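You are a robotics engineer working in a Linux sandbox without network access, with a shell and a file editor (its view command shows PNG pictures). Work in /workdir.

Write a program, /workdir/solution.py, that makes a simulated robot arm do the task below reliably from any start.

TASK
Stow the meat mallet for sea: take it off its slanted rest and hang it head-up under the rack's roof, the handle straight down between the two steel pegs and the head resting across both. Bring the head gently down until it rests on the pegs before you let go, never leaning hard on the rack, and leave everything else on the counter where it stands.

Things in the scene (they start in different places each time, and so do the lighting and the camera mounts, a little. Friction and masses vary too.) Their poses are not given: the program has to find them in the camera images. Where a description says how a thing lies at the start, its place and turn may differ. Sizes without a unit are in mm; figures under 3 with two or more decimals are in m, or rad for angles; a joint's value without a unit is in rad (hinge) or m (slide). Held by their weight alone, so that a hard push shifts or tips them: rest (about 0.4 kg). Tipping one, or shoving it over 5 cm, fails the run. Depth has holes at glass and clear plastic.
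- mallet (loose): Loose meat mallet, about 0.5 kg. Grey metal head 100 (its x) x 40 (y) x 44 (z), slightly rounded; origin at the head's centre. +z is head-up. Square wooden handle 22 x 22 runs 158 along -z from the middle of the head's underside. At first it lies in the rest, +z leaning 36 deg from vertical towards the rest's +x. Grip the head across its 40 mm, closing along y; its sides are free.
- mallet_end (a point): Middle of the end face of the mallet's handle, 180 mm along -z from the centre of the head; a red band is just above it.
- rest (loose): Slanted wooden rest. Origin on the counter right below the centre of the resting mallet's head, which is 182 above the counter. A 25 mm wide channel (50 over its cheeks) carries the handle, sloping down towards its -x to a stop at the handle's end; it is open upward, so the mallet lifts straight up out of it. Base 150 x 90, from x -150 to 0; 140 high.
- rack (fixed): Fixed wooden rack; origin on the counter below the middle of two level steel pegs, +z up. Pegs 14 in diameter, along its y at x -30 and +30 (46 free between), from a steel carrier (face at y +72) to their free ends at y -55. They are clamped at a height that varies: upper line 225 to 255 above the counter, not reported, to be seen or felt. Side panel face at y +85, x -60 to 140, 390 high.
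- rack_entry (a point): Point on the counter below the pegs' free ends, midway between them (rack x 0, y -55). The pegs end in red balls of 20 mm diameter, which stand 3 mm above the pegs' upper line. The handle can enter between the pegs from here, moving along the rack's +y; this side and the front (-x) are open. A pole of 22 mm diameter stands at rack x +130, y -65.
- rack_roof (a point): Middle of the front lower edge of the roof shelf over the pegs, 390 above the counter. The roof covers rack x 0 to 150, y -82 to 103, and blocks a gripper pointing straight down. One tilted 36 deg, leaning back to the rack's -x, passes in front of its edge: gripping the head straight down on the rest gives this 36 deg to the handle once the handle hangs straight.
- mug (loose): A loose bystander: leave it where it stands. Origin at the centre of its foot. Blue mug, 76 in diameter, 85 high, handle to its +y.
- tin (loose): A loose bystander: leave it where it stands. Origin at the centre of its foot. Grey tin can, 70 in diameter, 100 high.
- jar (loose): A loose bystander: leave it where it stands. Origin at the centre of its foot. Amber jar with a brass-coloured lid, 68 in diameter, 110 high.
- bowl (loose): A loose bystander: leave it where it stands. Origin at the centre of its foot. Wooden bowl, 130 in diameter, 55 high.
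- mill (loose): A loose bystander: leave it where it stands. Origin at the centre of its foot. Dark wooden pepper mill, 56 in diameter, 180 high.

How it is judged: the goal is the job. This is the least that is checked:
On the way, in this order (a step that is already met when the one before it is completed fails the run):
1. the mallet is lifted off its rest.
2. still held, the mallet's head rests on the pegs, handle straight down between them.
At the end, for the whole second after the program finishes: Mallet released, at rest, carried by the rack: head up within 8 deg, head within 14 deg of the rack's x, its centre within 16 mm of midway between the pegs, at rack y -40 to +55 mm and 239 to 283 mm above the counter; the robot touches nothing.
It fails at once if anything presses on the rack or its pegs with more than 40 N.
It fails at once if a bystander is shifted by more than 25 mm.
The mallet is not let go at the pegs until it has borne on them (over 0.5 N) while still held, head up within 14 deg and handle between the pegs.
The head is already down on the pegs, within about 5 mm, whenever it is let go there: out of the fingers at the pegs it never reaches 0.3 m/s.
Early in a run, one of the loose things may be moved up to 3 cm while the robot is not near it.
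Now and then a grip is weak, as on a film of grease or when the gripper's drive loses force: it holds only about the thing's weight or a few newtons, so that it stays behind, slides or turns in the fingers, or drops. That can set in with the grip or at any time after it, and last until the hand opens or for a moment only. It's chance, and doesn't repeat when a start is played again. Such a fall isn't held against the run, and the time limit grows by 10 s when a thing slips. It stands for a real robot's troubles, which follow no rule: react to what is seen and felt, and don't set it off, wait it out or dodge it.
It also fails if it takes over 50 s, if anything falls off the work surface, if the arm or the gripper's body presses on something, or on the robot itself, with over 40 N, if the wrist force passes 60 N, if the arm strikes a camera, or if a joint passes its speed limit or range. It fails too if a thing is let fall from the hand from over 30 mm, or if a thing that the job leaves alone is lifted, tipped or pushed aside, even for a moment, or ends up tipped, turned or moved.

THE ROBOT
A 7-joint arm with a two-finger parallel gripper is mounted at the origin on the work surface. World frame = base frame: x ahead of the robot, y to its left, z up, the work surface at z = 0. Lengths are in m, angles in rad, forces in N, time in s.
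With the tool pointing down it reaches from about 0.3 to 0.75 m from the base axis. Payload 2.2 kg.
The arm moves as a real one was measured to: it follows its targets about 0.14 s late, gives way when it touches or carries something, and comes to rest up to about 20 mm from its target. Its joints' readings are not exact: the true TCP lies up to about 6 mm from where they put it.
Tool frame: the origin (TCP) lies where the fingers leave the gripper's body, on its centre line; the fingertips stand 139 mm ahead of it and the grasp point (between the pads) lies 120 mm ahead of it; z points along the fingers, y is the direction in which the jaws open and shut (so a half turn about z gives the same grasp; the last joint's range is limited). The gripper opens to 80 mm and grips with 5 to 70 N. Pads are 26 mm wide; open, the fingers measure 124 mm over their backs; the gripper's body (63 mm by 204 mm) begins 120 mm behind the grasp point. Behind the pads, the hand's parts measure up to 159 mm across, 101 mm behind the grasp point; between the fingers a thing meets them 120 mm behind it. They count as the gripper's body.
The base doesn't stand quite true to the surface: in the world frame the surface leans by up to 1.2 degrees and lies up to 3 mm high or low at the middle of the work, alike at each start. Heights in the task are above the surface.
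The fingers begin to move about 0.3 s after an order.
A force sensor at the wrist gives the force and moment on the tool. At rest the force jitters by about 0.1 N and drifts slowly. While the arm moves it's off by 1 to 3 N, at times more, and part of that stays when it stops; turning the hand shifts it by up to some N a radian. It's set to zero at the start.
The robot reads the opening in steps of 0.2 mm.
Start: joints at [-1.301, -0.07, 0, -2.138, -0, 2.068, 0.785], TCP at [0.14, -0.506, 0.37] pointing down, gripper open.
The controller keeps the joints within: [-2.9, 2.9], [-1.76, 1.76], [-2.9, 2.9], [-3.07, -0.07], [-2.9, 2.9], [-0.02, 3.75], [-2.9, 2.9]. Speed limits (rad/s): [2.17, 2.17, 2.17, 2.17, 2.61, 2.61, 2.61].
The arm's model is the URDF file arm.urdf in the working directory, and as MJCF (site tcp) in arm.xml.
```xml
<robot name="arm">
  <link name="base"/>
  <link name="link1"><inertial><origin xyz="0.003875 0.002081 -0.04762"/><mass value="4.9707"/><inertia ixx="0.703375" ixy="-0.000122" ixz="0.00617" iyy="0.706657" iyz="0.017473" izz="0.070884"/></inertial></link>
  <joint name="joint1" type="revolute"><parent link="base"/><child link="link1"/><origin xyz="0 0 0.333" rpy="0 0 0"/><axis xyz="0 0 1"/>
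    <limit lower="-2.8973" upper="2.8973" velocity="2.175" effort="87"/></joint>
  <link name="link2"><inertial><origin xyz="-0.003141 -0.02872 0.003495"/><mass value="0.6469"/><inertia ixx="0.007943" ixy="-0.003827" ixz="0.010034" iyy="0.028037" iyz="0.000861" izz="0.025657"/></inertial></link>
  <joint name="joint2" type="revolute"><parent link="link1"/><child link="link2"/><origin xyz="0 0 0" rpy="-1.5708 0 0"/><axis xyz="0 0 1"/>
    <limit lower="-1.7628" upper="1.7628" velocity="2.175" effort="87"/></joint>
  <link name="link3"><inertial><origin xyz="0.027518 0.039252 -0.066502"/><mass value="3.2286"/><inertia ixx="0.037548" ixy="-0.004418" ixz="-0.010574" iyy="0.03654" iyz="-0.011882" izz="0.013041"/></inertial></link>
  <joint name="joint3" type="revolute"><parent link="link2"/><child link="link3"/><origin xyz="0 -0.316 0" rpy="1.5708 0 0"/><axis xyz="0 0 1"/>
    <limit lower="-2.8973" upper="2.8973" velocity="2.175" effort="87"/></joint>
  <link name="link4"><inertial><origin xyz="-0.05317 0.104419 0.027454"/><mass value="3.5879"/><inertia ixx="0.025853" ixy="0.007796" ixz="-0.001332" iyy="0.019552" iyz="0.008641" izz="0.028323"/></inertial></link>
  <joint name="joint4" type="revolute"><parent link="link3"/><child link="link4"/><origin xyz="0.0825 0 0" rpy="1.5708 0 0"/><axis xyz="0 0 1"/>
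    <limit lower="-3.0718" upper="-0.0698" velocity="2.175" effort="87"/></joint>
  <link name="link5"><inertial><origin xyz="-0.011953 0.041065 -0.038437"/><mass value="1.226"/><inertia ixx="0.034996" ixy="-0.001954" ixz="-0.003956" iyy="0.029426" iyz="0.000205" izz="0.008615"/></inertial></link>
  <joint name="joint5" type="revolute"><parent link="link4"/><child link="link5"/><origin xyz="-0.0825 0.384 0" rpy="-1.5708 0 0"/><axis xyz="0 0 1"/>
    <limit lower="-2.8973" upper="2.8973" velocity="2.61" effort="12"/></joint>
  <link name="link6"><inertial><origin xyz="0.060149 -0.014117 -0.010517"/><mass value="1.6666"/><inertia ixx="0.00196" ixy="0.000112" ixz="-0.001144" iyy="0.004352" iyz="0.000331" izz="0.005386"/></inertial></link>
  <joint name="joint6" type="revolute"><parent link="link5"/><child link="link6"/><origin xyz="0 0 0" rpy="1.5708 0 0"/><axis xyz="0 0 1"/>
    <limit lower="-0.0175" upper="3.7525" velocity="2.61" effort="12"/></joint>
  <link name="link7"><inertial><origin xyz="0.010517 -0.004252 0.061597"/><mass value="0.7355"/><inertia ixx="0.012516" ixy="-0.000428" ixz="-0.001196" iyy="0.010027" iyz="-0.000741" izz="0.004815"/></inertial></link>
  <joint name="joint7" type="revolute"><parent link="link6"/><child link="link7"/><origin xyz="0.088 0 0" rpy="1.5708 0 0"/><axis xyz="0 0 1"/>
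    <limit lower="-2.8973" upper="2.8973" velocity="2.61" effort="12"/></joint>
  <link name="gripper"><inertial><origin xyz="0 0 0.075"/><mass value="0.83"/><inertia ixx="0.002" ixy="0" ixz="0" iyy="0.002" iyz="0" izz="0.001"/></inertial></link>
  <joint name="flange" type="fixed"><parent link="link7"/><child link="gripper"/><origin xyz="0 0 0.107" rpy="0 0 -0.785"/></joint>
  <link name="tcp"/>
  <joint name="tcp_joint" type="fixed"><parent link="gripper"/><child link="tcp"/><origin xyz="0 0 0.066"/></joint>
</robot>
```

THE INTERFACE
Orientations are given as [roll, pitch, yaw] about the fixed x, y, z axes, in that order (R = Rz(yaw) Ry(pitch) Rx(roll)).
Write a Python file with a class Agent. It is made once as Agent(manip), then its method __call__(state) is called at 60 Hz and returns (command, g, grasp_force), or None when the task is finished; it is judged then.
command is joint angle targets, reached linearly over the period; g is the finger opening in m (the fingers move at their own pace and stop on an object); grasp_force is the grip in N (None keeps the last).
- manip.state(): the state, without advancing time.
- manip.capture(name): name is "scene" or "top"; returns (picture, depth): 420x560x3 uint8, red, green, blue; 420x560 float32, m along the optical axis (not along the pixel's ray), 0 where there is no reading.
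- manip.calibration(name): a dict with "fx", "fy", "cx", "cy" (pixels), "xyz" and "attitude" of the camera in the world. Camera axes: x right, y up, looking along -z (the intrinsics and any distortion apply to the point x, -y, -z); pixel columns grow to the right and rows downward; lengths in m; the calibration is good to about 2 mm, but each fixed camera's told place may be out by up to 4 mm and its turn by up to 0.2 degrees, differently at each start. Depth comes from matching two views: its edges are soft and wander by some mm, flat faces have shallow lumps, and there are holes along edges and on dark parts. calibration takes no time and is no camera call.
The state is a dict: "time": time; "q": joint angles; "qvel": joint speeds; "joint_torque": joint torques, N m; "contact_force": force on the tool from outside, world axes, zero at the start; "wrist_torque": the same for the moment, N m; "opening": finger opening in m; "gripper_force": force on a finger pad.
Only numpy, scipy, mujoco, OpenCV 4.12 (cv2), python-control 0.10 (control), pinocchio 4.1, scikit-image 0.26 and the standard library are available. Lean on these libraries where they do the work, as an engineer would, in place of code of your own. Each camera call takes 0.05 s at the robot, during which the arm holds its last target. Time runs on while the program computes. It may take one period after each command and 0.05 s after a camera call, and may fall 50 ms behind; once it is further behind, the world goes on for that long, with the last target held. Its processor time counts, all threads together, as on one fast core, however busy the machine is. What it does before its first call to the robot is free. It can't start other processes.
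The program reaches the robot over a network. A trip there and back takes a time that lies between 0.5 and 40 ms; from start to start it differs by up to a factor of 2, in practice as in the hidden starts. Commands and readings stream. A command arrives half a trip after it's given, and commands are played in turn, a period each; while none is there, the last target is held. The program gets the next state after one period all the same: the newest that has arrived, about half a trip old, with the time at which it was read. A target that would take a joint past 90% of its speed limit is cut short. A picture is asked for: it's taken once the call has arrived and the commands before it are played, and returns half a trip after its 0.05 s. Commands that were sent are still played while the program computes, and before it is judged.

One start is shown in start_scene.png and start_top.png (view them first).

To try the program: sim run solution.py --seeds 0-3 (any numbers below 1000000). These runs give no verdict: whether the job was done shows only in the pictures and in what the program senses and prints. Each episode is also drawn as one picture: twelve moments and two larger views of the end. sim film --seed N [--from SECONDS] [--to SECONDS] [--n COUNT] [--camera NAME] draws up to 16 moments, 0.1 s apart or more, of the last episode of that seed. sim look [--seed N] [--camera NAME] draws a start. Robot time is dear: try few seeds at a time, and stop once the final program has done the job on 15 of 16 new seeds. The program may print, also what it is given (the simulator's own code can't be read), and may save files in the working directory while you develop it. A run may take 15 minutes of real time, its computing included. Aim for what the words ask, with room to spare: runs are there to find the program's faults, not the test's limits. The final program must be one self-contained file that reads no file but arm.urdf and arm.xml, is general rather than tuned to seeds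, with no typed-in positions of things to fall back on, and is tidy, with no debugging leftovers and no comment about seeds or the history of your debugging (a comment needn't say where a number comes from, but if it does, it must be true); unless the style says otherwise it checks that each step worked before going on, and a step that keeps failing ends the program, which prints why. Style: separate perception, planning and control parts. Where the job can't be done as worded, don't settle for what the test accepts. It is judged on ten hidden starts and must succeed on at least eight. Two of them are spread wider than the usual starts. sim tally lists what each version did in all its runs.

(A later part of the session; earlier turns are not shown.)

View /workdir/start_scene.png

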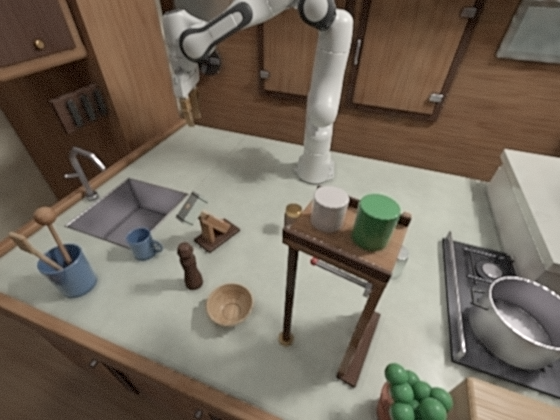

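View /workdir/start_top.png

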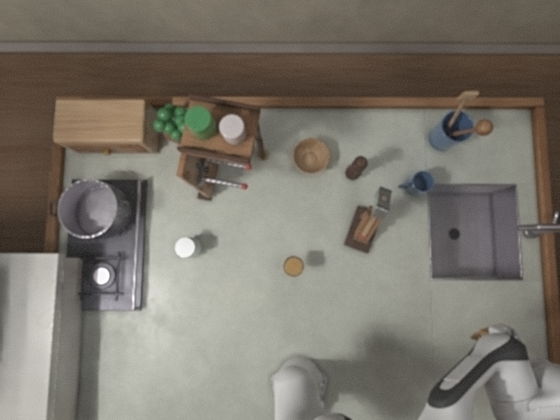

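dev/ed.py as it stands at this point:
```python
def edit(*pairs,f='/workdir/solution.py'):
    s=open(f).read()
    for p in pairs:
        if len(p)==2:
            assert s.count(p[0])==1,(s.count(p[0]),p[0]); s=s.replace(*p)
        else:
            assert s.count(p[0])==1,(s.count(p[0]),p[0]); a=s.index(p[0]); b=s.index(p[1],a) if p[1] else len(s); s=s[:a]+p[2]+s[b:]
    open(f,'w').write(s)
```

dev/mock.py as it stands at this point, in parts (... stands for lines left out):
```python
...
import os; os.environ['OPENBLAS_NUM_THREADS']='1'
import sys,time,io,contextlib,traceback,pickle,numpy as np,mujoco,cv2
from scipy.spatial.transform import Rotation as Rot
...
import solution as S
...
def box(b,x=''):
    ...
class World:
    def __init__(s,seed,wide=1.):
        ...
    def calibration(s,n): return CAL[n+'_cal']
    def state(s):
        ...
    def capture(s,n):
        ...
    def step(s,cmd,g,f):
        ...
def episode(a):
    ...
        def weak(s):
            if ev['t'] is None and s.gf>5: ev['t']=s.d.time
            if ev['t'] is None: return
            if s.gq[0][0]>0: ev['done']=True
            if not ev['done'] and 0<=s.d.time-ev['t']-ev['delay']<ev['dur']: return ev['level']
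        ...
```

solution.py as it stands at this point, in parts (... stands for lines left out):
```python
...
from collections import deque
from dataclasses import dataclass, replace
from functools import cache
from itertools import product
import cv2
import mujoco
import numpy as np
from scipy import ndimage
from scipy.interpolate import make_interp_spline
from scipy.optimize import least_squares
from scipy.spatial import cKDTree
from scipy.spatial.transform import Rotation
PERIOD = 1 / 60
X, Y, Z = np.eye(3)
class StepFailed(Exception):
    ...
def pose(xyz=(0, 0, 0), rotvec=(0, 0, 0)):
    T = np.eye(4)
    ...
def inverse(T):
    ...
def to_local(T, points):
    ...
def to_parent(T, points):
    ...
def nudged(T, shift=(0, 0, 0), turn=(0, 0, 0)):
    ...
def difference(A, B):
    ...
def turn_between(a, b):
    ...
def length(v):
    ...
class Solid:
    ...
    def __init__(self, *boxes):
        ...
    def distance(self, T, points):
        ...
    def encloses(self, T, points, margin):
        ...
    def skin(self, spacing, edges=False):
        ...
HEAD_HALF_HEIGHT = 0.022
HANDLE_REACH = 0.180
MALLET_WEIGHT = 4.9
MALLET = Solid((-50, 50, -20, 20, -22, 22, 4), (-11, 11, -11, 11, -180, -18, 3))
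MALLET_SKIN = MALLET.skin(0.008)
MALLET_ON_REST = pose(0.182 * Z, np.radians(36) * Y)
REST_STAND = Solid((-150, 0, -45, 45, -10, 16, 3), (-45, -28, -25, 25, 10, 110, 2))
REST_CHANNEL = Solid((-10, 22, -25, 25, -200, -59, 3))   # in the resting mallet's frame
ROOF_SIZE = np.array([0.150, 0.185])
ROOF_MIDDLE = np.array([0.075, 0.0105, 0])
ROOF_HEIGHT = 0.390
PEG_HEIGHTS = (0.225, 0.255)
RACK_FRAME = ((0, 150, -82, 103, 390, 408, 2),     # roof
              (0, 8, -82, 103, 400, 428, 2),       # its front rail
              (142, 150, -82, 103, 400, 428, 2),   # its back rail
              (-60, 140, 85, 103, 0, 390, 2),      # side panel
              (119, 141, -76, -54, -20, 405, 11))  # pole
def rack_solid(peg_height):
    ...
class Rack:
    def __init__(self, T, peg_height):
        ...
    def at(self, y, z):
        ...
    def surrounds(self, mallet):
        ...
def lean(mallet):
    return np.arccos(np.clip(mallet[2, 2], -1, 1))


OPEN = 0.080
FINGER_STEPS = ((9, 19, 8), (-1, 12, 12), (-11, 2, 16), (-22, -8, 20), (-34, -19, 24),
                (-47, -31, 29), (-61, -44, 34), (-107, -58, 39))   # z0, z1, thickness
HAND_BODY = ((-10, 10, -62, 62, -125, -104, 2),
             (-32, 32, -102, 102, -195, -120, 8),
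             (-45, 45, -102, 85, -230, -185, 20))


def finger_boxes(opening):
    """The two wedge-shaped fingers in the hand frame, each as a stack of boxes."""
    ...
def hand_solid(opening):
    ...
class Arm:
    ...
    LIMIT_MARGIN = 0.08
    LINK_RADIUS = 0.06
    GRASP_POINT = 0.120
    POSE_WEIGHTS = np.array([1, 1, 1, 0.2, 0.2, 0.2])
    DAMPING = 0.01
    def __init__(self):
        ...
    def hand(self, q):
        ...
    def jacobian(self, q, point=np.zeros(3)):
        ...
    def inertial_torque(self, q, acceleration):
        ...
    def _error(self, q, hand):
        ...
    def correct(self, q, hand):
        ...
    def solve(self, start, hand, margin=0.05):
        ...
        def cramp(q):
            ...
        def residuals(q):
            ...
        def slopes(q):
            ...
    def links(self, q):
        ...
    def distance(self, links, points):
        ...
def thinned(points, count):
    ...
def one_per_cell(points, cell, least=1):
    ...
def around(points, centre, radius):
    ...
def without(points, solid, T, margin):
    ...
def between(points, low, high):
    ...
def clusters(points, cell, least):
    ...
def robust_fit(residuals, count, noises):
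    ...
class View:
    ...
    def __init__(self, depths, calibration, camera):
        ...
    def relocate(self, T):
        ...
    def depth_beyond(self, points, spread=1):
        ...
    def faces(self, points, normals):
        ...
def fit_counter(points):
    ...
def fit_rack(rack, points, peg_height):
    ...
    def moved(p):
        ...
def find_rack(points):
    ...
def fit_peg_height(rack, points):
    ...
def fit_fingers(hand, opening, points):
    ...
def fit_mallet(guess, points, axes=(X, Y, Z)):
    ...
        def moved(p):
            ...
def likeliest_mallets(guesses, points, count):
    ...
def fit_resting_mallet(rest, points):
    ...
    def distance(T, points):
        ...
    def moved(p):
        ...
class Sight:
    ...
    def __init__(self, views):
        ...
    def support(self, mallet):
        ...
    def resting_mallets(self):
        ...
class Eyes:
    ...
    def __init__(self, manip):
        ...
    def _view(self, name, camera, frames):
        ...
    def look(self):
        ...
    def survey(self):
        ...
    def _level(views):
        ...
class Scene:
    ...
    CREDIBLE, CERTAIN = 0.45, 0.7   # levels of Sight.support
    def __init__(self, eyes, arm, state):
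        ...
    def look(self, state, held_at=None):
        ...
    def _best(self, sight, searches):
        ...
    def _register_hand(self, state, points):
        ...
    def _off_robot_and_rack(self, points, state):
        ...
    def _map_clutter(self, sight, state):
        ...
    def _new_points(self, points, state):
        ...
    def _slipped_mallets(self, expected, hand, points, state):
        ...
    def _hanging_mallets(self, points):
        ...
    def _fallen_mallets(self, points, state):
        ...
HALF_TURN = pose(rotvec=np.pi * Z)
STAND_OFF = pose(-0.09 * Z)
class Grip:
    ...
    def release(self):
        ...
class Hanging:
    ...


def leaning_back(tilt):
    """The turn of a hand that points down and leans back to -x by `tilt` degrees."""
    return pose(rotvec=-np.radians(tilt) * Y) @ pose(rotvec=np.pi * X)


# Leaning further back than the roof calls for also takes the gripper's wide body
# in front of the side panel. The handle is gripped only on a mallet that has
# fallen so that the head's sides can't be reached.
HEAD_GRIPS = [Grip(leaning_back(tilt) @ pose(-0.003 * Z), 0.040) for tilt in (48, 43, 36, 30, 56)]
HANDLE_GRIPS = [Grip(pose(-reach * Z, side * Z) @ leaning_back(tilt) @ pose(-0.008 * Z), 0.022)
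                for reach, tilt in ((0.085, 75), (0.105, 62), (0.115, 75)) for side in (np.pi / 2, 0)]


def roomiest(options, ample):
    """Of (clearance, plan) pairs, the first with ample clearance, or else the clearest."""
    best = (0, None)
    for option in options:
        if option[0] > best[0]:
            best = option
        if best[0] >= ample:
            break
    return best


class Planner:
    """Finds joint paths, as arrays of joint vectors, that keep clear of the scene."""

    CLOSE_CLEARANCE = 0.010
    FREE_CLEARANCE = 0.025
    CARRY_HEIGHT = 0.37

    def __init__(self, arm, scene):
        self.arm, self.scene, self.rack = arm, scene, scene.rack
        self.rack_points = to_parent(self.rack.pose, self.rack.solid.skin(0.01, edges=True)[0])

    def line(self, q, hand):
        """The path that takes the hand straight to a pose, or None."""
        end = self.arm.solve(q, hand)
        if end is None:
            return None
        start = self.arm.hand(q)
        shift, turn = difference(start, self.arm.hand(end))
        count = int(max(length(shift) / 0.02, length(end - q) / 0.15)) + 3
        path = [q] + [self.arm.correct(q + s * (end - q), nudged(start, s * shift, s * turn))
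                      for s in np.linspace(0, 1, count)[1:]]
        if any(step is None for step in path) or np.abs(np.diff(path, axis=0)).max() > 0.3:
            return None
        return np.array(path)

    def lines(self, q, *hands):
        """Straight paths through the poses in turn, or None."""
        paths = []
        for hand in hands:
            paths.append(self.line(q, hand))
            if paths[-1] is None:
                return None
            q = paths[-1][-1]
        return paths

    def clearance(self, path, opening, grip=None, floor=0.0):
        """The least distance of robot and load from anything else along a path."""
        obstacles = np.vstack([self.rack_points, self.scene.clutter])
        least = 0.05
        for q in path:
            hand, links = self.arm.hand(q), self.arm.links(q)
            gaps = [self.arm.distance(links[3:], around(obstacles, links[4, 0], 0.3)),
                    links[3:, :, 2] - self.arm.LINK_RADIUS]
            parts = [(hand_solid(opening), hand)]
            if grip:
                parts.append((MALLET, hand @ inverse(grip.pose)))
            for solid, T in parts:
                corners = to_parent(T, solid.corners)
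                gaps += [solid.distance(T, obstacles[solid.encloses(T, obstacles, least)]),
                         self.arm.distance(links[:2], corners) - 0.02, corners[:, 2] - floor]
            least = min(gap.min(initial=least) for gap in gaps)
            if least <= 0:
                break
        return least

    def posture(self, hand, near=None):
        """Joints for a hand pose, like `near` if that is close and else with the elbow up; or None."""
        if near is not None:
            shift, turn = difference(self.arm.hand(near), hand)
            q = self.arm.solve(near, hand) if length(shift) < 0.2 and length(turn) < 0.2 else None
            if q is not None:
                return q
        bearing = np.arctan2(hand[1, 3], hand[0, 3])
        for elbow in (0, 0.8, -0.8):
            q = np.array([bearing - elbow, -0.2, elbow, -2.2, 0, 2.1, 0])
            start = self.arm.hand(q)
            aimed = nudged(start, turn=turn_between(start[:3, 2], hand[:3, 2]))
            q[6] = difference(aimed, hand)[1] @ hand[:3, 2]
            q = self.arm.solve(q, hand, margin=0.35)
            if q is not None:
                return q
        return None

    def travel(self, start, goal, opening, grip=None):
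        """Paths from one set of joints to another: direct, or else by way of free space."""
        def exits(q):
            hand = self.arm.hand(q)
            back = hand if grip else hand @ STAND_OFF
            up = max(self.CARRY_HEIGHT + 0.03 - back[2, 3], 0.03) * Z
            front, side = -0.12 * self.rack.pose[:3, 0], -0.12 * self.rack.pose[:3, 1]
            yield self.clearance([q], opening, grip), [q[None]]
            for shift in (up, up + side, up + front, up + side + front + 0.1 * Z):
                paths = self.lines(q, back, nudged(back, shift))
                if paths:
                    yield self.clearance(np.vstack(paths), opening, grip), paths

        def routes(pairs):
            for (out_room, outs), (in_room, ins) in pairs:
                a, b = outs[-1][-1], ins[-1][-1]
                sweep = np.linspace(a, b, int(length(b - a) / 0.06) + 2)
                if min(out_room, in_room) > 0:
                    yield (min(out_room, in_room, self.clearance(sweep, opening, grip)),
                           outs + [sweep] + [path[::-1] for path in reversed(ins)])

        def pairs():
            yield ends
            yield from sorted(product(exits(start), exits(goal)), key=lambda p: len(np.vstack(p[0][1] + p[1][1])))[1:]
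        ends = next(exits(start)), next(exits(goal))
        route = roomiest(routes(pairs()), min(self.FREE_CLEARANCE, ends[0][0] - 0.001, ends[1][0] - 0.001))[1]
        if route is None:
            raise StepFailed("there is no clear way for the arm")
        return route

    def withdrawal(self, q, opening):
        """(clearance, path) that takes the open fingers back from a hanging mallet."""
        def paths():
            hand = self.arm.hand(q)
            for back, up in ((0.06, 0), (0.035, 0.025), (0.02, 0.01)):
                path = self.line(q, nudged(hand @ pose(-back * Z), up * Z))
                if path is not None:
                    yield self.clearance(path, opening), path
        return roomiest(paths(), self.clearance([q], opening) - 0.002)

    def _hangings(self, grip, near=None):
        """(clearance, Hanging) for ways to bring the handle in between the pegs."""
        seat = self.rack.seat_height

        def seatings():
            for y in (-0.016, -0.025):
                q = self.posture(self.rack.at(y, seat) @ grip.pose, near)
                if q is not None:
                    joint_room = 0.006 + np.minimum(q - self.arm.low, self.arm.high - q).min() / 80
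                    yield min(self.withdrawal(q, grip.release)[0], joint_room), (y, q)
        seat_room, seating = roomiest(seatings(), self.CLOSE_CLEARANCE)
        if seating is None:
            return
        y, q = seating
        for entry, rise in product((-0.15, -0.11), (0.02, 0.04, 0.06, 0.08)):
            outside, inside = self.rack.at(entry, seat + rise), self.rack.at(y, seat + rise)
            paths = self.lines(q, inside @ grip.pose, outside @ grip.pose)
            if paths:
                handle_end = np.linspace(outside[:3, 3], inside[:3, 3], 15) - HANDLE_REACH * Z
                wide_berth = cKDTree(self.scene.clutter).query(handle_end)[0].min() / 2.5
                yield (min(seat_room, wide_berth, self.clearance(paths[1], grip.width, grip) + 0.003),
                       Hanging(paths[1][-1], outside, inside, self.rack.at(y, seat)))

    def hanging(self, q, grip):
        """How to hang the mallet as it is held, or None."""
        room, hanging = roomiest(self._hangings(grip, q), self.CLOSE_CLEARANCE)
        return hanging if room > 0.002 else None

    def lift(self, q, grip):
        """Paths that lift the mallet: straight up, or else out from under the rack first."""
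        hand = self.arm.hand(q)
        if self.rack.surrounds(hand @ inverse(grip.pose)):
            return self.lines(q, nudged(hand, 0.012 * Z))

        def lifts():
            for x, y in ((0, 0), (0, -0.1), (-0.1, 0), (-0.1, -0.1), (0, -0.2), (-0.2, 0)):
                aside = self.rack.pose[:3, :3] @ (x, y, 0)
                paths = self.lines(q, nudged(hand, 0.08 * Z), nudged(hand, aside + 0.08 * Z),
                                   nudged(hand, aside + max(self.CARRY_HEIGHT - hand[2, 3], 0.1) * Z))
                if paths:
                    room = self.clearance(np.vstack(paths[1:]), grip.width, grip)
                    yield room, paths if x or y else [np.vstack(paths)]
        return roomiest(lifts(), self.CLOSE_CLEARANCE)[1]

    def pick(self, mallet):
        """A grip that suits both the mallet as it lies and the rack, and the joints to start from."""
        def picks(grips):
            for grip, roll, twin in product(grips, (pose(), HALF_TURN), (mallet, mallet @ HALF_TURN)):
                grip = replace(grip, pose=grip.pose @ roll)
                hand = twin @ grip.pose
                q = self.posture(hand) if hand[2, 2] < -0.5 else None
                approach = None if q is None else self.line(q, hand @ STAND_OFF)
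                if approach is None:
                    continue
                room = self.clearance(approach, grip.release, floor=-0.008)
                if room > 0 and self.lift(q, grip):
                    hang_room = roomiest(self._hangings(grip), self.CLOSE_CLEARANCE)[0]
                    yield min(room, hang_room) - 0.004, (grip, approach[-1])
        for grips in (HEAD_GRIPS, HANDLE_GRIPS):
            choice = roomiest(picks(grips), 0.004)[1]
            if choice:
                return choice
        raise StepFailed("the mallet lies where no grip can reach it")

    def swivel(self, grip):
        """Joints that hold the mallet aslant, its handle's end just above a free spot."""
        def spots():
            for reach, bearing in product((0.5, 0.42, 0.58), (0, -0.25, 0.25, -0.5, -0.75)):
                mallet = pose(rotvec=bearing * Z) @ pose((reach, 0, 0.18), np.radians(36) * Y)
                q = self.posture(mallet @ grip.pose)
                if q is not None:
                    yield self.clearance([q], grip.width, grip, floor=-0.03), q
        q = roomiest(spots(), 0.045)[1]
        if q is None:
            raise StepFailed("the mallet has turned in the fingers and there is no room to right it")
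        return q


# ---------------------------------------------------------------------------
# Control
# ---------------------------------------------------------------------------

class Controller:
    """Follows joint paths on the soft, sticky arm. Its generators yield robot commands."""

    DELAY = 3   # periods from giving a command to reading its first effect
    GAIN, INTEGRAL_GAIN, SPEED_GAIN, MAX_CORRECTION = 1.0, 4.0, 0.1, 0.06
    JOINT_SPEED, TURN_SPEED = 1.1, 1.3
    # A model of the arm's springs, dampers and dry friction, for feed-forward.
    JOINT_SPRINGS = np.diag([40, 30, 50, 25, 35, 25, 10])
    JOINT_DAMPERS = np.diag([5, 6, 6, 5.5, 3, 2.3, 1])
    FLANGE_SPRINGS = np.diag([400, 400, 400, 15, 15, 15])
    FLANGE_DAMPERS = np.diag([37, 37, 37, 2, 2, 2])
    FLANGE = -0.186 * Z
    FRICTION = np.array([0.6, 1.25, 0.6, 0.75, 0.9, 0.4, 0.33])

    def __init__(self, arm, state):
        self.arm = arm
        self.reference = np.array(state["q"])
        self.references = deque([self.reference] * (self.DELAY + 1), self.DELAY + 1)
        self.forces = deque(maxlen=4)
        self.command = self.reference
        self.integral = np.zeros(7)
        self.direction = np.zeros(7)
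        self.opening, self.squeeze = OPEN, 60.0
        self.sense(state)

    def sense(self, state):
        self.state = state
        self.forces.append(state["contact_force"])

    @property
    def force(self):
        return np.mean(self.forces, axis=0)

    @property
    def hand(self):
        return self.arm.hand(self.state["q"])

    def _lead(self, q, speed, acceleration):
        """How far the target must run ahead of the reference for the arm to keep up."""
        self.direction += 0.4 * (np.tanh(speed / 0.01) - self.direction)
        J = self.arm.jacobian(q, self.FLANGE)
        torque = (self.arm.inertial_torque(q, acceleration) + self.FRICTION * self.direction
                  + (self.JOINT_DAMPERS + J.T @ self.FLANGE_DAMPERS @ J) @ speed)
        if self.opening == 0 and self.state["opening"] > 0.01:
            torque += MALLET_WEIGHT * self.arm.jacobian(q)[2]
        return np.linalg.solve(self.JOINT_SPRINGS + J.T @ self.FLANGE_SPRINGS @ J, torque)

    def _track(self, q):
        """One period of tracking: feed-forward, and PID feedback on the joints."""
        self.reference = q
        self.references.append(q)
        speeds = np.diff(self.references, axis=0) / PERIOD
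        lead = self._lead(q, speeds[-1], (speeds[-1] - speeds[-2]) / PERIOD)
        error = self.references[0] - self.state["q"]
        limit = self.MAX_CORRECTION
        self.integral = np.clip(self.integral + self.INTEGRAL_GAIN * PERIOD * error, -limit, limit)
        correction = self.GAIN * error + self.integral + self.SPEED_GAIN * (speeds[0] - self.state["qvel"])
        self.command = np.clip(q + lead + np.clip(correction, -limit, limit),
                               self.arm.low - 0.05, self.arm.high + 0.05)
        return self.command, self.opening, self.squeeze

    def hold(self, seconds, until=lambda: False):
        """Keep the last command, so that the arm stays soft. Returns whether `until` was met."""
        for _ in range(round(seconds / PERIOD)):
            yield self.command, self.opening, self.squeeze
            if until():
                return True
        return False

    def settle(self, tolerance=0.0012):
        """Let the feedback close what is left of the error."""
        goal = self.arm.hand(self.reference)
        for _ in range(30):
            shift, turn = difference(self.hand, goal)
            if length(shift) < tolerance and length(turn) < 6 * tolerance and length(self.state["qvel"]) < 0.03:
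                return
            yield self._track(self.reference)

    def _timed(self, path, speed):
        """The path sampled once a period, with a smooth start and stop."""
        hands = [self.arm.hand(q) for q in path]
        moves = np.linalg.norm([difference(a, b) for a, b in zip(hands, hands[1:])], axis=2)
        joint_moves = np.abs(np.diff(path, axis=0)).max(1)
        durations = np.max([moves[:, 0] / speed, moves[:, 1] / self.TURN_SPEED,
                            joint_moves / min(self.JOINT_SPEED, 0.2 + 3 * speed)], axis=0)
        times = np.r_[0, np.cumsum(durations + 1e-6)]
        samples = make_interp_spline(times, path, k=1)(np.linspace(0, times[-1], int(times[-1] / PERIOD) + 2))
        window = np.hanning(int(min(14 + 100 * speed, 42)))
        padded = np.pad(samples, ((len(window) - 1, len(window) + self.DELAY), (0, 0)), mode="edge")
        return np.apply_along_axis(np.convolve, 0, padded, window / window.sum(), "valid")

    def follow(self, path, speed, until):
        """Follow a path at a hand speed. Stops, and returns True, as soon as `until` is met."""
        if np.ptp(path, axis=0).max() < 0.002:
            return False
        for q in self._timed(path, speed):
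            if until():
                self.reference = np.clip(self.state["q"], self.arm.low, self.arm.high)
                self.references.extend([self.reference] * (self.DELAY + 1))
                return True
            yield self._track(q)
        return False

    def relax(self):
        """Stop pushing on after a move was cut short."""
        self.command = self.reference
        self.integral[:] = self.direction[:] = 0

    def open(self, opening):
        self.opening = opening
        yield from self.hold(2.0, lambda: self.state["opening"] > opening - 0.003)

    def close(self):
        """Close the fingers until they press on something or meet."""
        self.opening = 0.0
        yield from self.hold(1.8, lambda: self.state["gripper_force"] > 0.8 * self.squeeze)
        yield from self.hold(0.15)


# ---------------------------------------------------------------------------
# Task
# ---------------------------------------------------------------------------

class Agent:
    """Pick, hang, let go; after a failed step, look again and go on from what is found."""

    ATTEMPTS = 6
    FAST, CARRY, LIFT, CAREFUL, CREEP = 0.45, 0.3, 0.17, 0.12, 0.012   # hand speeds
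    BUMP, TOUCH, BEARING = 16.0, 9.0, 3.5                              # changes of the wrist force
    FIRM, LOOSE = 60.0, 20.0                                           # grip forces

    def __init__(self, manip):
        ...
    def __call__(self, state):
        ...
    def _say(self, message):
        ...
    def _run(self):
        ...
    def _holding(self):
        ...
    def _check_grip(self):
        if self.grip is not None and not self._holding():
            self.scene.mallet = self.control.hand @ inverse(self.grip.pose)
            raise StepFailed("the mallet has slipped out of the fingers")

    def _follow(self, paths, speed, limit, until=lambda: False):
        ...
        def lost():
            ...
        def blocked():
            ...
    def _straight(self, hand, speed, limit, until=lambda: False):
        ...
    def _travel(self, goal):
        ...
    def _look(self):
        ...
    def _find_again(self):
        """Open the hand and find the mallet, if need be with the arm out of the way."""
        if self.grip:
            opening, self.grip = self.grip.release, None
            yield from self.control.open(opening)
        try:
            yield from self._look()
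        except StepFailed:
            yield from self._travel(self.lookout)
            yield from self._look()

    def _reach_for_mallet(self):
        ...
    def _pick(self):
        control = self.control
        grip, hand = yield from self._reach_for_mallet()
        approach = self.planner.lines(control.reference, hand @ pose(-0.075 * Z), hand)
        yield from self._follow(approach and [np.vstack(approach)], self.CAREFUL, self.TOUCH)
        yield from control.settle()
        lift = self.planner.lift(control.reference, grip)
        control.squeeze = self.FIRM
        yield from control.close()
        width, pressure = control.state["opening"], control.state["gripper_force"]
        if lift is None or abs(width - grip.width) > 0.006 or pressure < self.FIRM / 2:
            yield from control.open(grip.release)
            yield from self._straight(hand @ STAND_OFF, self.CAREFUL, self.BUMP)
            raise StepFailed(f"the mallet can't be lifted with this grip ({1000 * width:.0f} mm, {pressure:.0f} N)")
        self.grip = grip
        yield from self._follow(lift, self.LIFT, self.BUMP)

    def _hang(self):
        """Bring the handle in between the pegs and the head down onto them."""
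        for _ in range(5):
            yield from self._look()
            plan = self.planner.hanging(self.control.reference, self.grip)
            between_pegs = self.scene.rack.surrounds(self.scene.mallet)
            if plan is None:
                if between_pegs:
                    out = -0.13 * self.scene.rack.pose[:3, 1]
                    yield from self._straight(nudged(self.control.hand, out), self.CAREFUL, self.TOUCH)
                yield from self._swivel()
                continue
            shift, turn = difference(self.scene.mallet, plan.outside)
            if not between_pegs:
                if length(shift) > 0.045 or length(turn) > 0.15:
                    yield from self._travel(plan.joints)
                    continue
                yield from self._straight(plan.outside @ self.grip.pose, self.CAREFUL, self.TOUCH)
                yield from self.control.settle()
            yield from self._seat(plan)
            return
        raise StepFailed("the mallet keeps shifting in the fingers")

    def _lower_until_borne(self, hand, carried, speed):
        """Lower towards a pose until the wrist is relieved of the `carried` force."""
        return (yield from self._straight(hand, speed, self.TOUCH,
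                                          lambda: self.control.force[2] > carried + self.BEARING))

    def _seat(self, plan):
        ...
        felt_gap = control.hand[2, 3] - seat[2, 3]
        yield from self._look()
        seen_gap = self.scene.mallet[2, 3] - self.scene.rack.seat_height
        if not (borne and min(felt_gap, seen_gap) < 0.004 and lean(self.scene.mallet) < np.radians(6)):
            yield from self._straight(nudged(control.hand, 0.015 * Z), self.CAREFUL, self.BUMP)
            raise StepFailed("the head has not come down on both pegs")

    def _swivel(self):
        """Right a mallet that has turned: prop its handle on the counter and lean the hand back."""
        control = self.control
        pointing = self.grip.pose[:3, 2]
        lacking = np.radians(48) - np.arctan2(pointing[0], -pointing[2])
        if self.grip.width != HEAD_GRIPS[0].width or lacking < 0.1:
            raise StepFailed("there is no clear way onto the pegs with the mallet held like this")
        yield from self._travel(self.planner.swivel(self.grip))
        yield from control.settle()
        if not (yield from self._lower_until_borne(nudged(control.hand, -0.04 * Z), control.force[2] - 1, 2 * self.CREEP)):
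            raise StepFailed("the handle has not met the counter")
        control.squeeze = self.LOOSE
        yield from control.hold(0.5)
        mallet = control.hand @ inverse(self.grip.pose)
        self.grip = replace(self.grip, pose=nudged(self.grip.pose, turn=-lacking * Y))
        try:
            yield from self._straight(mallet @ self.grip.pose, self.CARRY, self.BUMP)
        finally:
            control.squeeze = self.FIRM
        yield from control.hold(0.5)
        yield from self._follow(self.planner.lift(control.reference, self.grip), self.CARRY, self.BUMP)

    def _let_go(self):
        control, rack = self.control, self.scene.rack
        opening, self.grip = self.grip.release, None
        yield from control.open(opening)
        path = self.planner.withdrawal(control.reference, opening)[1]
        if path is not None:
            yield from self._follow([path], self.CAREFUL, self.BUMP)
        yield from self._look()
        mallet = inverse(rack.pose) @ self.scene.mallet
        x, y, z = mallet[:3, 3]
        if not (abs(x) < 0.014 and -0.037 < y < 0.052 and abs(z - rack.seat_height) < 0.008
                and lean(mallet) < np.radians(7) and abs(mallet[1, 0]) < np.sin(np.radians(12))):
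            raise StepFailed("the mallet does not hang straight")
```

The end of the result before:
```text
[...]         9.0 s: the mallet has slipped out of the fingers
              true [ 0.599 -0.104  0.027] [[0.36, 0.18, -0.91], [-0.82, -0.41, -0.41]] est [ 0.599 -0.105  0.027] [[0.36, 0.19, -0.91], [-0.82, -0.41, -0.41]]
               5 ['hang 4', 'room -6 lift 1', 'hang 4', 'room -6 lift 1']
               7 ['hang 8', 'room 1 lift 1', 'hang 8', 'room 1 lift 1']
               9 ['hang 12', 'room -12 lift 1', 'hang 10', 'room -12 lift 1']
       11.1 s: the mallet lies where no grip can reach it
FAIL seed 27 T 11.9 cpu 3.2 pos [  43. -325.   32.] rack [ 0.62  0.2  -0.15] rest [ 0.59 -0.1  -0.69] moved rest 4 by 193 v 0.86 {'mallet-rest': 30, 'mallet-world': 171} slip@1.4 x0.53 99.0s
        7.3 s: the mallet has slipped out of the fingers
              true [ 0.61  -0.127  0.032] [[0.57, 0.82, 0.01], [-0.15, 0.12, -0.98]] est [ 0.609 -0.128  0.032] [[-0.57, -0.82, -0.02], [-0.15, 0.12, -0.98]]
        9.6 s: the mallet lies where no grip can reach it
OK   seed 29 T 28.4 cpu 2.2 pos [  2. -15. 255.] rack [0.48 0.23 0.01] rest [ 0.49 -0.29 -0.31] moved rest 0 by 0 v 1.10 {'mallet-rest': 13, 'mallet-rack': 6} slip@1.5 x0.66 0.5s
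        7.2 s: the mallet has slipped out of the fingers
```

```bash
cd /workdir/dev; python - <<'E'
from ed import edit
edit(
("(-32, 32, -102, 102, -195, -120, 8)","(-32, 32, -102, 102, -195, -120, 12)"),
("CLOSE_CLEARANCE = 0.010","CLOSE_CLEARANCE = 0.008"),
('# Leaning further back','def roomiest','''def head_grips(*tilts):
    return [Grip(leaning_back(tilt) @ pose(-0.003 * Z) @ roll, 0.040)
            for tilt in tilts for roll in (pose(), HALF_TURN)]


def handle_grips(*reaches_and_tilts):
    return [Grip(pose(-reach * Z, side * Z) @ leaning_back(tilt) @ pose(-0.007 * Z) @ roll, 0.022)
            for reach, tilt in reaches_and_tilts for side in (np.pi / 2, 0) for roll in (pose(), HALF_TURN)]


# Leaning further back than the roof calls for also takes the gripper's wide body
# in front of the side panel.
HEAD_GRIPS = head_grips(48, 43, 36, 30, 56)
# For a mallet that has fallen so that the head's sides can't be reached.
HANDLE_GRIPS = handle_grips((0.100, 75), (0.115, 62), (0.125, 75))
# These don't suit the rack, but serve to move a fallen mallet to a free spot.
RESCUE_GRIPS = (head_grips(90, 70, 110, 135, 15)
                + handle_grips(*product((0.055, 0.085, 0.115, 0.145), (90, 115, 65, 135, 45))))


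'''),
('    def clearance(self, path','    def posture','''    def _room(self, solid, T, floor):
        """The distance of a solid from the counter and all that stands on it, up to FAR."""
        least = min(self.FAR, to_parent(T, solid.corners)[:, 2].min() - floor)
        for points in (self.rack_points, self.scene.clutter):
            least = solid.distance(T, points[solid.encloses(T, points, self.FAR)]).min(initial=least)
        return least

    def clearance(self, path, opening, grip=None, floor=0.0):
        """The least distance of robot and load from anything else along a path."""
        obstacles = np.vstack([self.rack_points, self.scene.clutter])
        least = self.FAR
        for q in path:
            hand, links = self.arm.hand(q), self.arm.links(q)
            upper_arm, forearm = links[:2], links[3:]
            parts = [(hand_solid(opening), hand)] + ([(MALLET, hand @ inverse(grip.pose))] if grip else [])
            corners = np.vstack([to_parent(T, solid.corners) for solid, T in parts])
            least = min(self.arm.distance(forearm, around(obstacles, forearm[0, 1], 0.3)).min(initial=least),
                        forearm[:, :, 2].min() - self.arm.LINK_RADIUS,
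                        self.arm.distance(upper_arm, corners).min() - 0.02,
                        *(self._room(solid, T, floor) for solid, T in parts))
            if least <= 0:
                break
        return least

'''),
("    CARRY_HEIGHT = 0.37\n","    FAR = 0.04\n    CARRY_HEIGHT = 0.37\n"),
('    def _hangings(self','    def lift','''    def hanging(self, grip, near=None):
        """(clearance, Hanging) that brings the handle in between the pegs with this grip."""
        seat = self.rack.seat_height

        def seatings():
            for y in (-0.018, -0.025):
                q = self.posture(self.rack.at(y, seat) @ grip.pose, near)
                if q is not None:
                    # A joint near its limit counts as a tight fit.
                    joint_room = 0.006 + np.minimum(q - self.arm.low, self.arm.high - q).min() / 120
                    yield min(self.withdrawal(q, grip.release)[0], joint_room), (y, q)

        def entries(y, q):
            clutter = cKDTree(self.scene.clutter)
            for entry, rise in product((-0.15, -0.11), (0.02, 0.04, 0.06, 0.08)):
                outside, inside = self.rack.at(entry, seat + rise), self.rack.at(y, seat + rise)
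                paths = self.lines(q, inside @ grip.pose, outside @ grip.pose)
                if paths:
                    # The handle's end gives bystanders a wider berth than the hand gives the rack.
                    handle_ends = np.linspace(outside[:3, 3], inside[:3, 3], 15) - HANDLE_REACH * Z
                    room = min(clutter.query(handle_ends)[0].min() / 3, self.clearance(paths[1], grip.width, grip))
                    yield room, Hanging(paths[1][-1], outside, inside, self.rack.at(y, seat))
        seat_room, seating = roomiest(seatings(), self.CLOSE_CLEARANCE)
        entry_room, plan = roomiest(entries(*seating) if seating else [], self.CLOSE_CLEARANCE)
        return min(seat_room, entry_room), plan

'''),
('    def pick(self, mallet)','# -----','''    def pick(self, mallet):
        """A grip for the mallet as it lies, if possible one to hang it with, and the joints to start from."""
        spare = self.CLOSE_CLEARANCE / 2

        def picks(grips):
            for grip, twin in product(grips, (mallet, mallet @ HALF_TURN)):
                hand = twin @ grip.pose
                if hand[2, 2] > -0.45 or self._room(hand_solid(grip.release), hand, -0.008) < spare:
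                    continue
                q = self.posture(hand)
                approach = None if q is None else self.line(q, hand @ STAND_OFF)
                room = 0 if approach is None else self.clearance(approach, grip.release, floor=-0.008)
                if room > spare and grips is not RESCUE_GRIPS:
                    room = min(room, self.hanging(grip)[0])
                if room > spare and self.lift(q, grip):
                    yield room, (grip, approach[-1])
        for grips in (HEAD_GRIPS, HANDLE_GRIPS, RESCUE_GRIPS):
            choice = roomiest(picks(grips), self.CLOSE_CLEARANCE)[1]
            if choice:
                return choice
        raise StepFailed("the mallet lies where no grip can reach it")

    def free_spot(self, grip):
        """Joints that hold the mallet level, a little above a free spot on the counter."""
        def spots():
            levels = [pose(rotvec=np.pi / 2 * Y) @ pose(rotvec=quarter * np.pi / 2 * Z) for quarter in range(4)]
            level = min(levels, key=lambda T: (T @ grip.pose)[2, 2])
            for reach, bearing, yaw in product((0.45, 0.55, 0.35), (-0.3, 0, -0.6, -0.9, 0.3, -1.2),
                                               np.radians((0, 90, -90, 180, 45, -45))):
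                mallet = pose(rotvec=bearing * Z) @ pose((reach, 0, 0), yaw * Z) @ level
                mallet = nudged(mallet, (0.04 - to_parent(mallet, MALLET.corners)[:, 2].min()) * Z)
                q = self.posture(mallet @ grip.pose) if self._room(MALLET, mallet, -1) >= self.FAR else None
                if q is not None:
                    descent = self.line(q, nudged(mallet @ grip.pose, -0.04 * Z))
                    yield 0 if descent is None else self.clearance(descent, OPEN, floor=-0.03), q
        q = roomiest(spots(), self.FREE_CLEARANCE)[1]
        if q is None:
            raise StepFailed("there is no free spot to put the mallet down for a better grip")
        return q


'''),
('''            plan = self.planner.hanging(self.control.reference, self.grip)''','''            plan = self.planner.hanging(self.grip, self.control.reference)[1]'''),
('''                yield from self._swivel()
                continue
''','''                yield from self._put_down()
                raise StepFailed("this grip does not suit the rack, so the mallet was put down")
'''),
('    def _swivel(self)','        yield from self._look()\n        mallet = inverse','''    def _put_down(self):
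        control = self.control
        yield from self._travel(self.planner.free_spot(self.grip))
        yield from control.settle()
        carried, above = control.force[2], control.hand
        if not (yield from self._lower_onto(nudged(above, -0.04 * Z), carried)):
            raise StepFailed("the mallet has not met the counter")
        yield from self._release()

    def _release(self):
        opening, self.grip = self.grip.release, None
        yield from self.control.open(opening)
        path = self.planner.withdrawal(self.control.reference, opening)[1]
        if path is not None:
            yield from self._follow([path], self.CAREFUL, self.BUMP)

    def _let_go(self):
        rack = self.scene.rack
        yield from self._release()
'''),
('    def _lower_until_borne','        felt_gap','''    def _lower_onto(self, seat, carried):
        """Lower to about a hand pose, until the `carried` wrist force eases. Returns whether it has."""
        def relief():
            return self.control.force[2] - carried
        for height, speed in ((0.008, 3 * self.CREEP), (-0.012, self.CREEP)):
            if (yield from self._straight(nudged(seat, height * Z), speed, self.TOUCH,
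                                          lambda: relief() > self.BEARING)):
                yield from self.control.hold(0.2)
                if relief() > self.BEARING / 2:
                    return True
        return False

    def _seat(self, plan):
        control, grip = self.control, self.grip
        carried = control.force[2]
        yield from self._straight(plan.inside @ grip.pose, self.CAREFUL, self.TOUCH)
        seat = plan.seated @ grip.pose
        borne = yield from self._lower_onto(seat, carried)
'''),
("yield self.clearance(path, opening), path\n        return roomiest(paths(), self.clearance([q], opening) - 0.002)","yield self.clearance(path, opening, floor=-0.01), path\n        return roomiest(paths(), self.clearance([q], opening, floor=-0.01) - 0.002)"),
("    FIRM, LOOSE = 60.0, 20.0                                           # grip forces\n",""),
("        control.squeeze = self.FIRM\n",""),("self.FIRM / 2","control.SQUEEZE / 2"),
("self.opening, self.squeeze = OPEN, 60.0","self.opening = OPEN"),
("    JOINT_SPEED, TURN_SPEED = 1.1, 1.3\n","    JOINT_SPEED, TURN_SPEED = 1.1, 1.3\n    SQUEEZE = 68.0\n"),
("        opening, self.grip = self.grip.release, None\n        yield from self.control.open(opening)\n        path","        self.scene.mallet = self.control.hand @ inverse(self.grip.pose)\n        opening, self.grip = self.grip.release, None\n        yield from self.control.open(opening)\n        path"),
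)
E
cd ..; sed -i 's/self\.squeeze/self.SQUEEZE/' solution.py
python - <<'E'
s=open('/workdir/dev/mock.py').read()
s=s.replace("            if s.gq[0][0]>0: ev['done']=True\n","""            if s.gq[0][0]>0 and not ev['done']:
                ev['done']=True; b=s.d.body('mallet')
                if s.d.qpos[7]<.005: s.p0=s.d.xpos.copy(); s.peak={}; print('         lies',b.xpos.round(3),'up',b.xmat[6:].round(2))
""")
open('/workdir/dev/mock.py','w').write(s)
E
python dev/mock.py 'range(40)' 1 drop | grep -v 'slipped out' | sed 's/ rack \[.*moved//'
```

```text
OK   seed 0 T 17.1 cpu 1.1 pos [  0. -17. 247.] rest 0 by 0 v 1.10 {'mallet-rest': 7, 'mallet-rack': 12} slip@8.2 x0.50 99.0s
OK   seed 1 T 26.3 cpu 1.6 pos [ -0. -17. 275.] rest 0 by 0 v 1.11 {'mallet-rest': 6, 'mallet-rack': 10} slip@2.4 x0.50 99.0s
               lies [ 0.513 -0.194  0.181] up [-0.63 -0.    0.77]
FAIL seed 2 T 52.1 cpu 3.7 pos [-207. -430.   20.] rest 0 by 0 v 1.12 {'mallet-world': 18, 'mallet-rest': 7, 'link1-world': 120} slip@2.4 x0.50 99.0s
               lies [ 0.576 -0.148  0.03 ] up [ 0.17  0.02 -0.99]
       31.6 s: the mallet has not met the counter
       37.7 s: this grip does not suit the rack, so the mallet was put down
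       43.4 s: the hand has met something and backed off
OK   seed 3 T 30.2 cpu 3.2 pos [  2. -24. 264.] rest 0 by 0 v 1.06 {'mallet-world': 6, 'mallet-rack': 9} slip@5.4 x0.50 99.0s
               lies [0.508 0.038 0.18 ] up [-0.03 -0.    1.  ]
FAIL seed 4 T 19.5 cpu 3.2 pos [ -5. -88. 180.] rest 0 by 0 v 1.08 {'mallet-world': 5} slip@6.7 x0.50 99.0s
               lies [0.681 0.139 0.18 ] up [0.   0.03 1.  ]
       15.1 s: there is no clear way for the arm
OK   seed 5 T 16.6 cpu 1.0 pos [  0. -18. 256.] rest 0 by 0 v 1.09 {'mallet-rest': 6, 'mallet-rack': 20} slip@7.7 x0.50 99.0s
OK   seed 6 T 17.4 cpu 1.0 pos [ -1. -17. 258.] rest 0 by 0 v 1.11 {'mallet-rest': 6, 'mallet-rack': 7} slip@8.8 x0.50 99.0s
OK   seed 7 T 52.2 cpu 3.1 pos [  0. -18. 254.] rest 0 by 0 v 1.11 {'mallet-world': 15, 'mallet-rack': 9} slip@3.5 x0.50 99.0s
               lies [0.653 0.246 0.02 ] up [ 0. -1.  0.]
       32.7 s: this grip does not suit the rack, so the mallet was put down
OK   seed 8 T 17.8 cpu 1.2 pos [  0. -20. 271.] rest 0 by 0 v 1.05 {'mallet-rest': 4, 'mallet-rack': 24} slip@8.1 x0.50 99.0s
OK   seed 9 T 16.4 cpu 1.0 pos [ -0. -17. 270.] rest 0 by 0 v 1.10 {'mallet-rest': 7, 'mallet-rack': 6} slip@7.7 x0.50 99.0s
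OK   seed 10 T 39.0 cpu 2.4 pos [  1. -18. 251.] rest 0 by 0 v 1.10 {'mallet-world': 10, 'mallet-rack': 7} slip@5.8 x0.50 99.0s
               lies [0.678 0.031 0.18 ] up [ 0.01 -0.    1.  ]
OK   seed 11 T 15.7 cpu 0.9 pos [  1. -18. 248.] rest 0 by 0 v 1.10 {'mallet-rest': 4, 'mallet-rack': 18} slip@6.9 x0.50 99.0s
OK   seed 12 T 52.7 cpu 3.5 pos [ -1. -18. 252.] rest 0 by 0 v 1.10 {'mallet-world': 11, 'mallet-rack': 5} slip@4.1 x0.50 99.0s
               lies [ 0.548 -0.062  0.02 ] up [ 0. -1.  0.]
       33.3 s: this grip does not suit the rack, so the mallet was put down
FAIL seed 13 T 23.9 cpu 3.8 pos [ 1.55800e+03 -3.20000e+02 -6.55041e+05] rest 0 by 0 v 1.07 {} slip@6.3 x0.50 99.0s
               lies [0.922 0.171 0.028] up [ 0.66 -0.19 -0.73]
       17.6 s: the mallet is not to be seen
FAIL seed 14 T 52.7 cpu 5.6 pos [-307. -430.   50.] rest 0 by 9626449 v 1.18 {'mallet-world': 39, 'link1-world': 18} slip@2.8 x0.50 99.0s
               lies [ 0.591 -0.11   0.022] up [ 0.  0. -1.]
       34.3 s: this grip does not suit the rack, so the mallet was put down
       13.3 s: the hand has met something and backed off
       51.9 s: the mallet is not to be seen
OK   seed 15 T 35.5 cpu 3.3 pos [  1. -19. 248.] rest 0 by 0 v 1.12 {'mallet-world': 10, 'mallet-rack': 6} slip@2.7 x0.50 99.0s
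               lies [ 0.651 -0.237  0.051] up [1.   0.   0.05]
OK   seed 16 T 34.5 cpu 2.4 pos [ -0. -24. 257.] rest 0 by 2 v 1.11 {'mallet-world': 12, 'mallet-rack': 7} slip@2.0 x0.50 99.0s
               lies [ 0.633 -0.267  0.051] up [ 1.    0.   -0.03]
OK   seed 17 T 31.5 cpu 1.9 pos [ -2. -17. 258.] rest 0 by 0 v 1.12 {'mallet-world': 8, 'mallet-rack': 6} slip@4.8 x0.50 99.0s
               lies [0.642 0.037 0.18 ] up [ 0.   -0.01  1.  ]
OK   seed 18 T 54.1 cpu 3.6 pos [  0. -18. 249.] rest 0 by 0 v 1.11 {'mallet-world': 13, 'mallet-rack': 6} slip@4.2 x0.50 99.0s
               lies [0.787 0.1   0.022] up [-0.  0. -1.]
       33.7 s: this grip does not suit the rack, so the mallet was put down
OK   seed 19 T 56.4 cpu 3.2 pos [ -1. -17. 249.] rest 0 by 0 v 1.11 {'mallet-world': 12, 'mallet-rack': 12} slip@6.3 x0.50 99.0s
               lies [0.555 0.342 0.112] up [-0.   -0.82  0.57]
       35.2 s: this grip does not suit the rack, so the mallet was put down
FAIL seed 20 T 18.0 cpu 2.1 pos [ 177. -127.   20.] rest 0 by 0 v 1.08 {'mallet-world': 15} slip@6.6 x0.50 99.0s
               lies [0.677 0.062 0.028] up [ 0.08  0.99 -0.15]
       14.7 s: the mallet lies where no grip can reach it
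OK   seed 21 T 36.6 cpu 1.9 pos [  1. -18. 250.] rest 0 by 0 v 1.13 {'mallet-world': 6, 'mallet-rack': 6} slip@4.4 x0.50 99.0s
               lies [0.642 0.097 0.18 ] up [-0.01  0.    1.  ]
OK   seed 22 T 17.3 cpu 1.2 pos [  0. -16. 267.] rest 0 by 0 v 1.11 {'mallet-rest': 11, 'mallet-rack': 19} slip@8.6 x0.50 99.0s
OK   seed 23 T 58.1 cpu 3.9 pos [ -2. -17. 250.] rest 0 by 0 v 1.11 {'mallet-world': 14, 'mallet-rack': 14} slip@6.9 x0.50 99.0s
       14.0 s: the hand has met something and backed off
               lies [0.747 0.08  0.052] up [-0.99 -0.11  0.  ]
       35.3 s: this grip does not suit the rack, so the mallet was put down
FAIL seed 24 T 60.0 cpu 5.3 pos [ -0. -18. 270.] rest 1 by 9244313 v 1.11 {'mallet-world': 14, 'link1-rest': 47, 'mallet-rest': 3} slip@3.0 x0.50 99.0s
               lies [ 0.662 -0.153  0.02 ] up [ 0. -1.  0.]
       16.1 s: the hand has met something and backed off
       46.4 s: this grip does not suit the rack, so the mallet was put down
OK   seed 25 T 32.5 cpu 2.1 pos [ -1. -18. 258.] rest 0 by 0 v 1.07 {'mallet-world': 12, 'mallet-rest': 6, 'mallet-rack': 6} slip@1.1 x0.50 99.0s
               lies [ 0.517 -0.284  0.031] up [ 0.18  0.98 -0.09]
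FAIL seed 26 T 18.4 cpu 3.2 pos [150. -95.  54.] rest 0 by 0 v 1.13 {'mallet-world': 6} slip@6.1 x0.50 99.0s
               lies [0.704 0.068 0.054] up [-0.97 -0.    0.24]
       14.0 s: the mallet lies where no grip can reach it
OK   seed 27 T 33.3 cpu 2.3 pos [  1. -15. 257.] rest 0 by 0 v 1.11 {'mallet-world': 6, 'mallet-rack': 7} slip@4.8 x0.50 99.0s
               lies [0.594 0.043 0.18 ] up [-0.    0.02  1.  ]
OK   seed 28 T 17.4 cpu 1.2 pos [  2. -18. 248.] rest 0 by 0 v 1.12 {'mallet-rest': 4, 'mallet-rack': 8} slip@8.9 x0.50 99.0s
OK   seed 29 T 55.9 cpu 3.6 pos [  1. -17. 255.] rest 0 by 0 v 1.14 {'mallet-world': 11, 'mallet-rack': 6} slip@4.7 x0.50 99.0s
               lies [0.721 0.086 0.048] up [-0.62  0.   -0.78]
       34.5 s: this grip does not suit the rack, so the mallet was put down
OK   seed 30 T 55.6 cpu 3.6 pos [  1. -18. 265.] rest 0 by 0 v 1.10 {'mallet-world': 12, 'mallet-rack': 6} slip@4.8 x0.50 99.0s
               lies [0.74  0.042 0.022] up [-0.  0. -1.]
       36.3 s: this grip does not suit the rack, so the mallet was put down
FAIL seed 31 T 60.0 cpu 5.8 pos [-232.   52.   20.] rest 0 by 0 v 1.13 {'mallet-world': 75} slip@6.5 x0.50 99.0s
               lies [0.45  0.194 0.03 ] up [ 0.    0.68 -0.73]
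       19.0 s: the mallet is not to be seen
OK   seed 32 T 57.1 cpu 3.3 pos [  1. -18. 257.] rest 0 by 0 v 1.11 {'mallet-world': 24, 'mallet-rack': 5} slip@6.6 x0.50 99.0s
               lies [0.752 0.087 0.022] up [-0. -0. -1.]
       36.6 s: this grip does not suit the rack, so the mallet was put down
FAIL seed 33 T 34.2 cpu 4.0 pos [   8. -154.   20.] rest 0 by 0 v 1.11 {'mallet-world': 77} slip@3.7 x0.50 99.0s
               lies [0.597 0.089 0.02 ] up [0. 1. 0.]
       18.1 s: the hand has met something and backed off
OK   seed 34 T 17.4 cpu 1.2 pos [  1. -20. 267.] rest 0 by 0 v 1.10 {'mallet-rest': 5, 'mallet-rack': 21} slip@8.1 x0.50 99.0s
OK   seed 35 T 25.7 cpu 1.5 pos [  2. -18. 275.] rest 0 by 0 v 1.10 {'mallet-rest': 7, 'mallet-rack': 14} slip@2.0 x0.50 99.0s
        7.0 s: the mallet is not to be seen
               lies [ 0.486 -0.301  0.179] up [-0.66 -0.    0.75]
OK   seed 36 T 24.3 cpu 2.1 pos [  1. -25. 259.] rest 0 by 0 v 1.12 {'mallet-rest': 5, 'mallet-rack': 7} slip@0.8 x0.50 99.0s
               lies [ 0.561 -0.172  0.181] up [-0.62  0.    0.78]
OK   seed 37 T 53.3 cpu 3.3 pos [  0. -17. 268.] rest 0 by 0 v 1.11 {'mallet-world': 16, 'by3-mallet': 3, 'mallet-rack': 6} slip@3.8 x0.50 99.0s
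               lies [0.587 0.108 0.02 ] up [0. 1. 0.]
       34.6 s: this grip does not suit the rack, so the mallet was put down
FAIL seed 38 T 49.3 cpu 3.8 pos [-206. -288.   50.] rest 0 by 0 v 1.16 {'mallet-world': 63} slip@7.0 x0.50 99.0s
               lies [0.837 0.048 0.022] up [-0.    0.01 -1.  ]
       39.3 s: this grip does not suit the rack, so the mallet was put down
       13.7 s: the hand has met something and backed off
OK   seed 39 T 57.2 cpu 3.5 pos [  0. -18. 256.] rest 0 by 0 v 1.15 {'mallet-world': 17, 'link1-world': 7, 'mallet-rack': 6} slip@5.9 x0.50 99.0s
               lies [0.81  0.056 0.022] up [-0.  0. -1.]
       38.2 s: this grip does not suit the rack, so the mallet was put down
```

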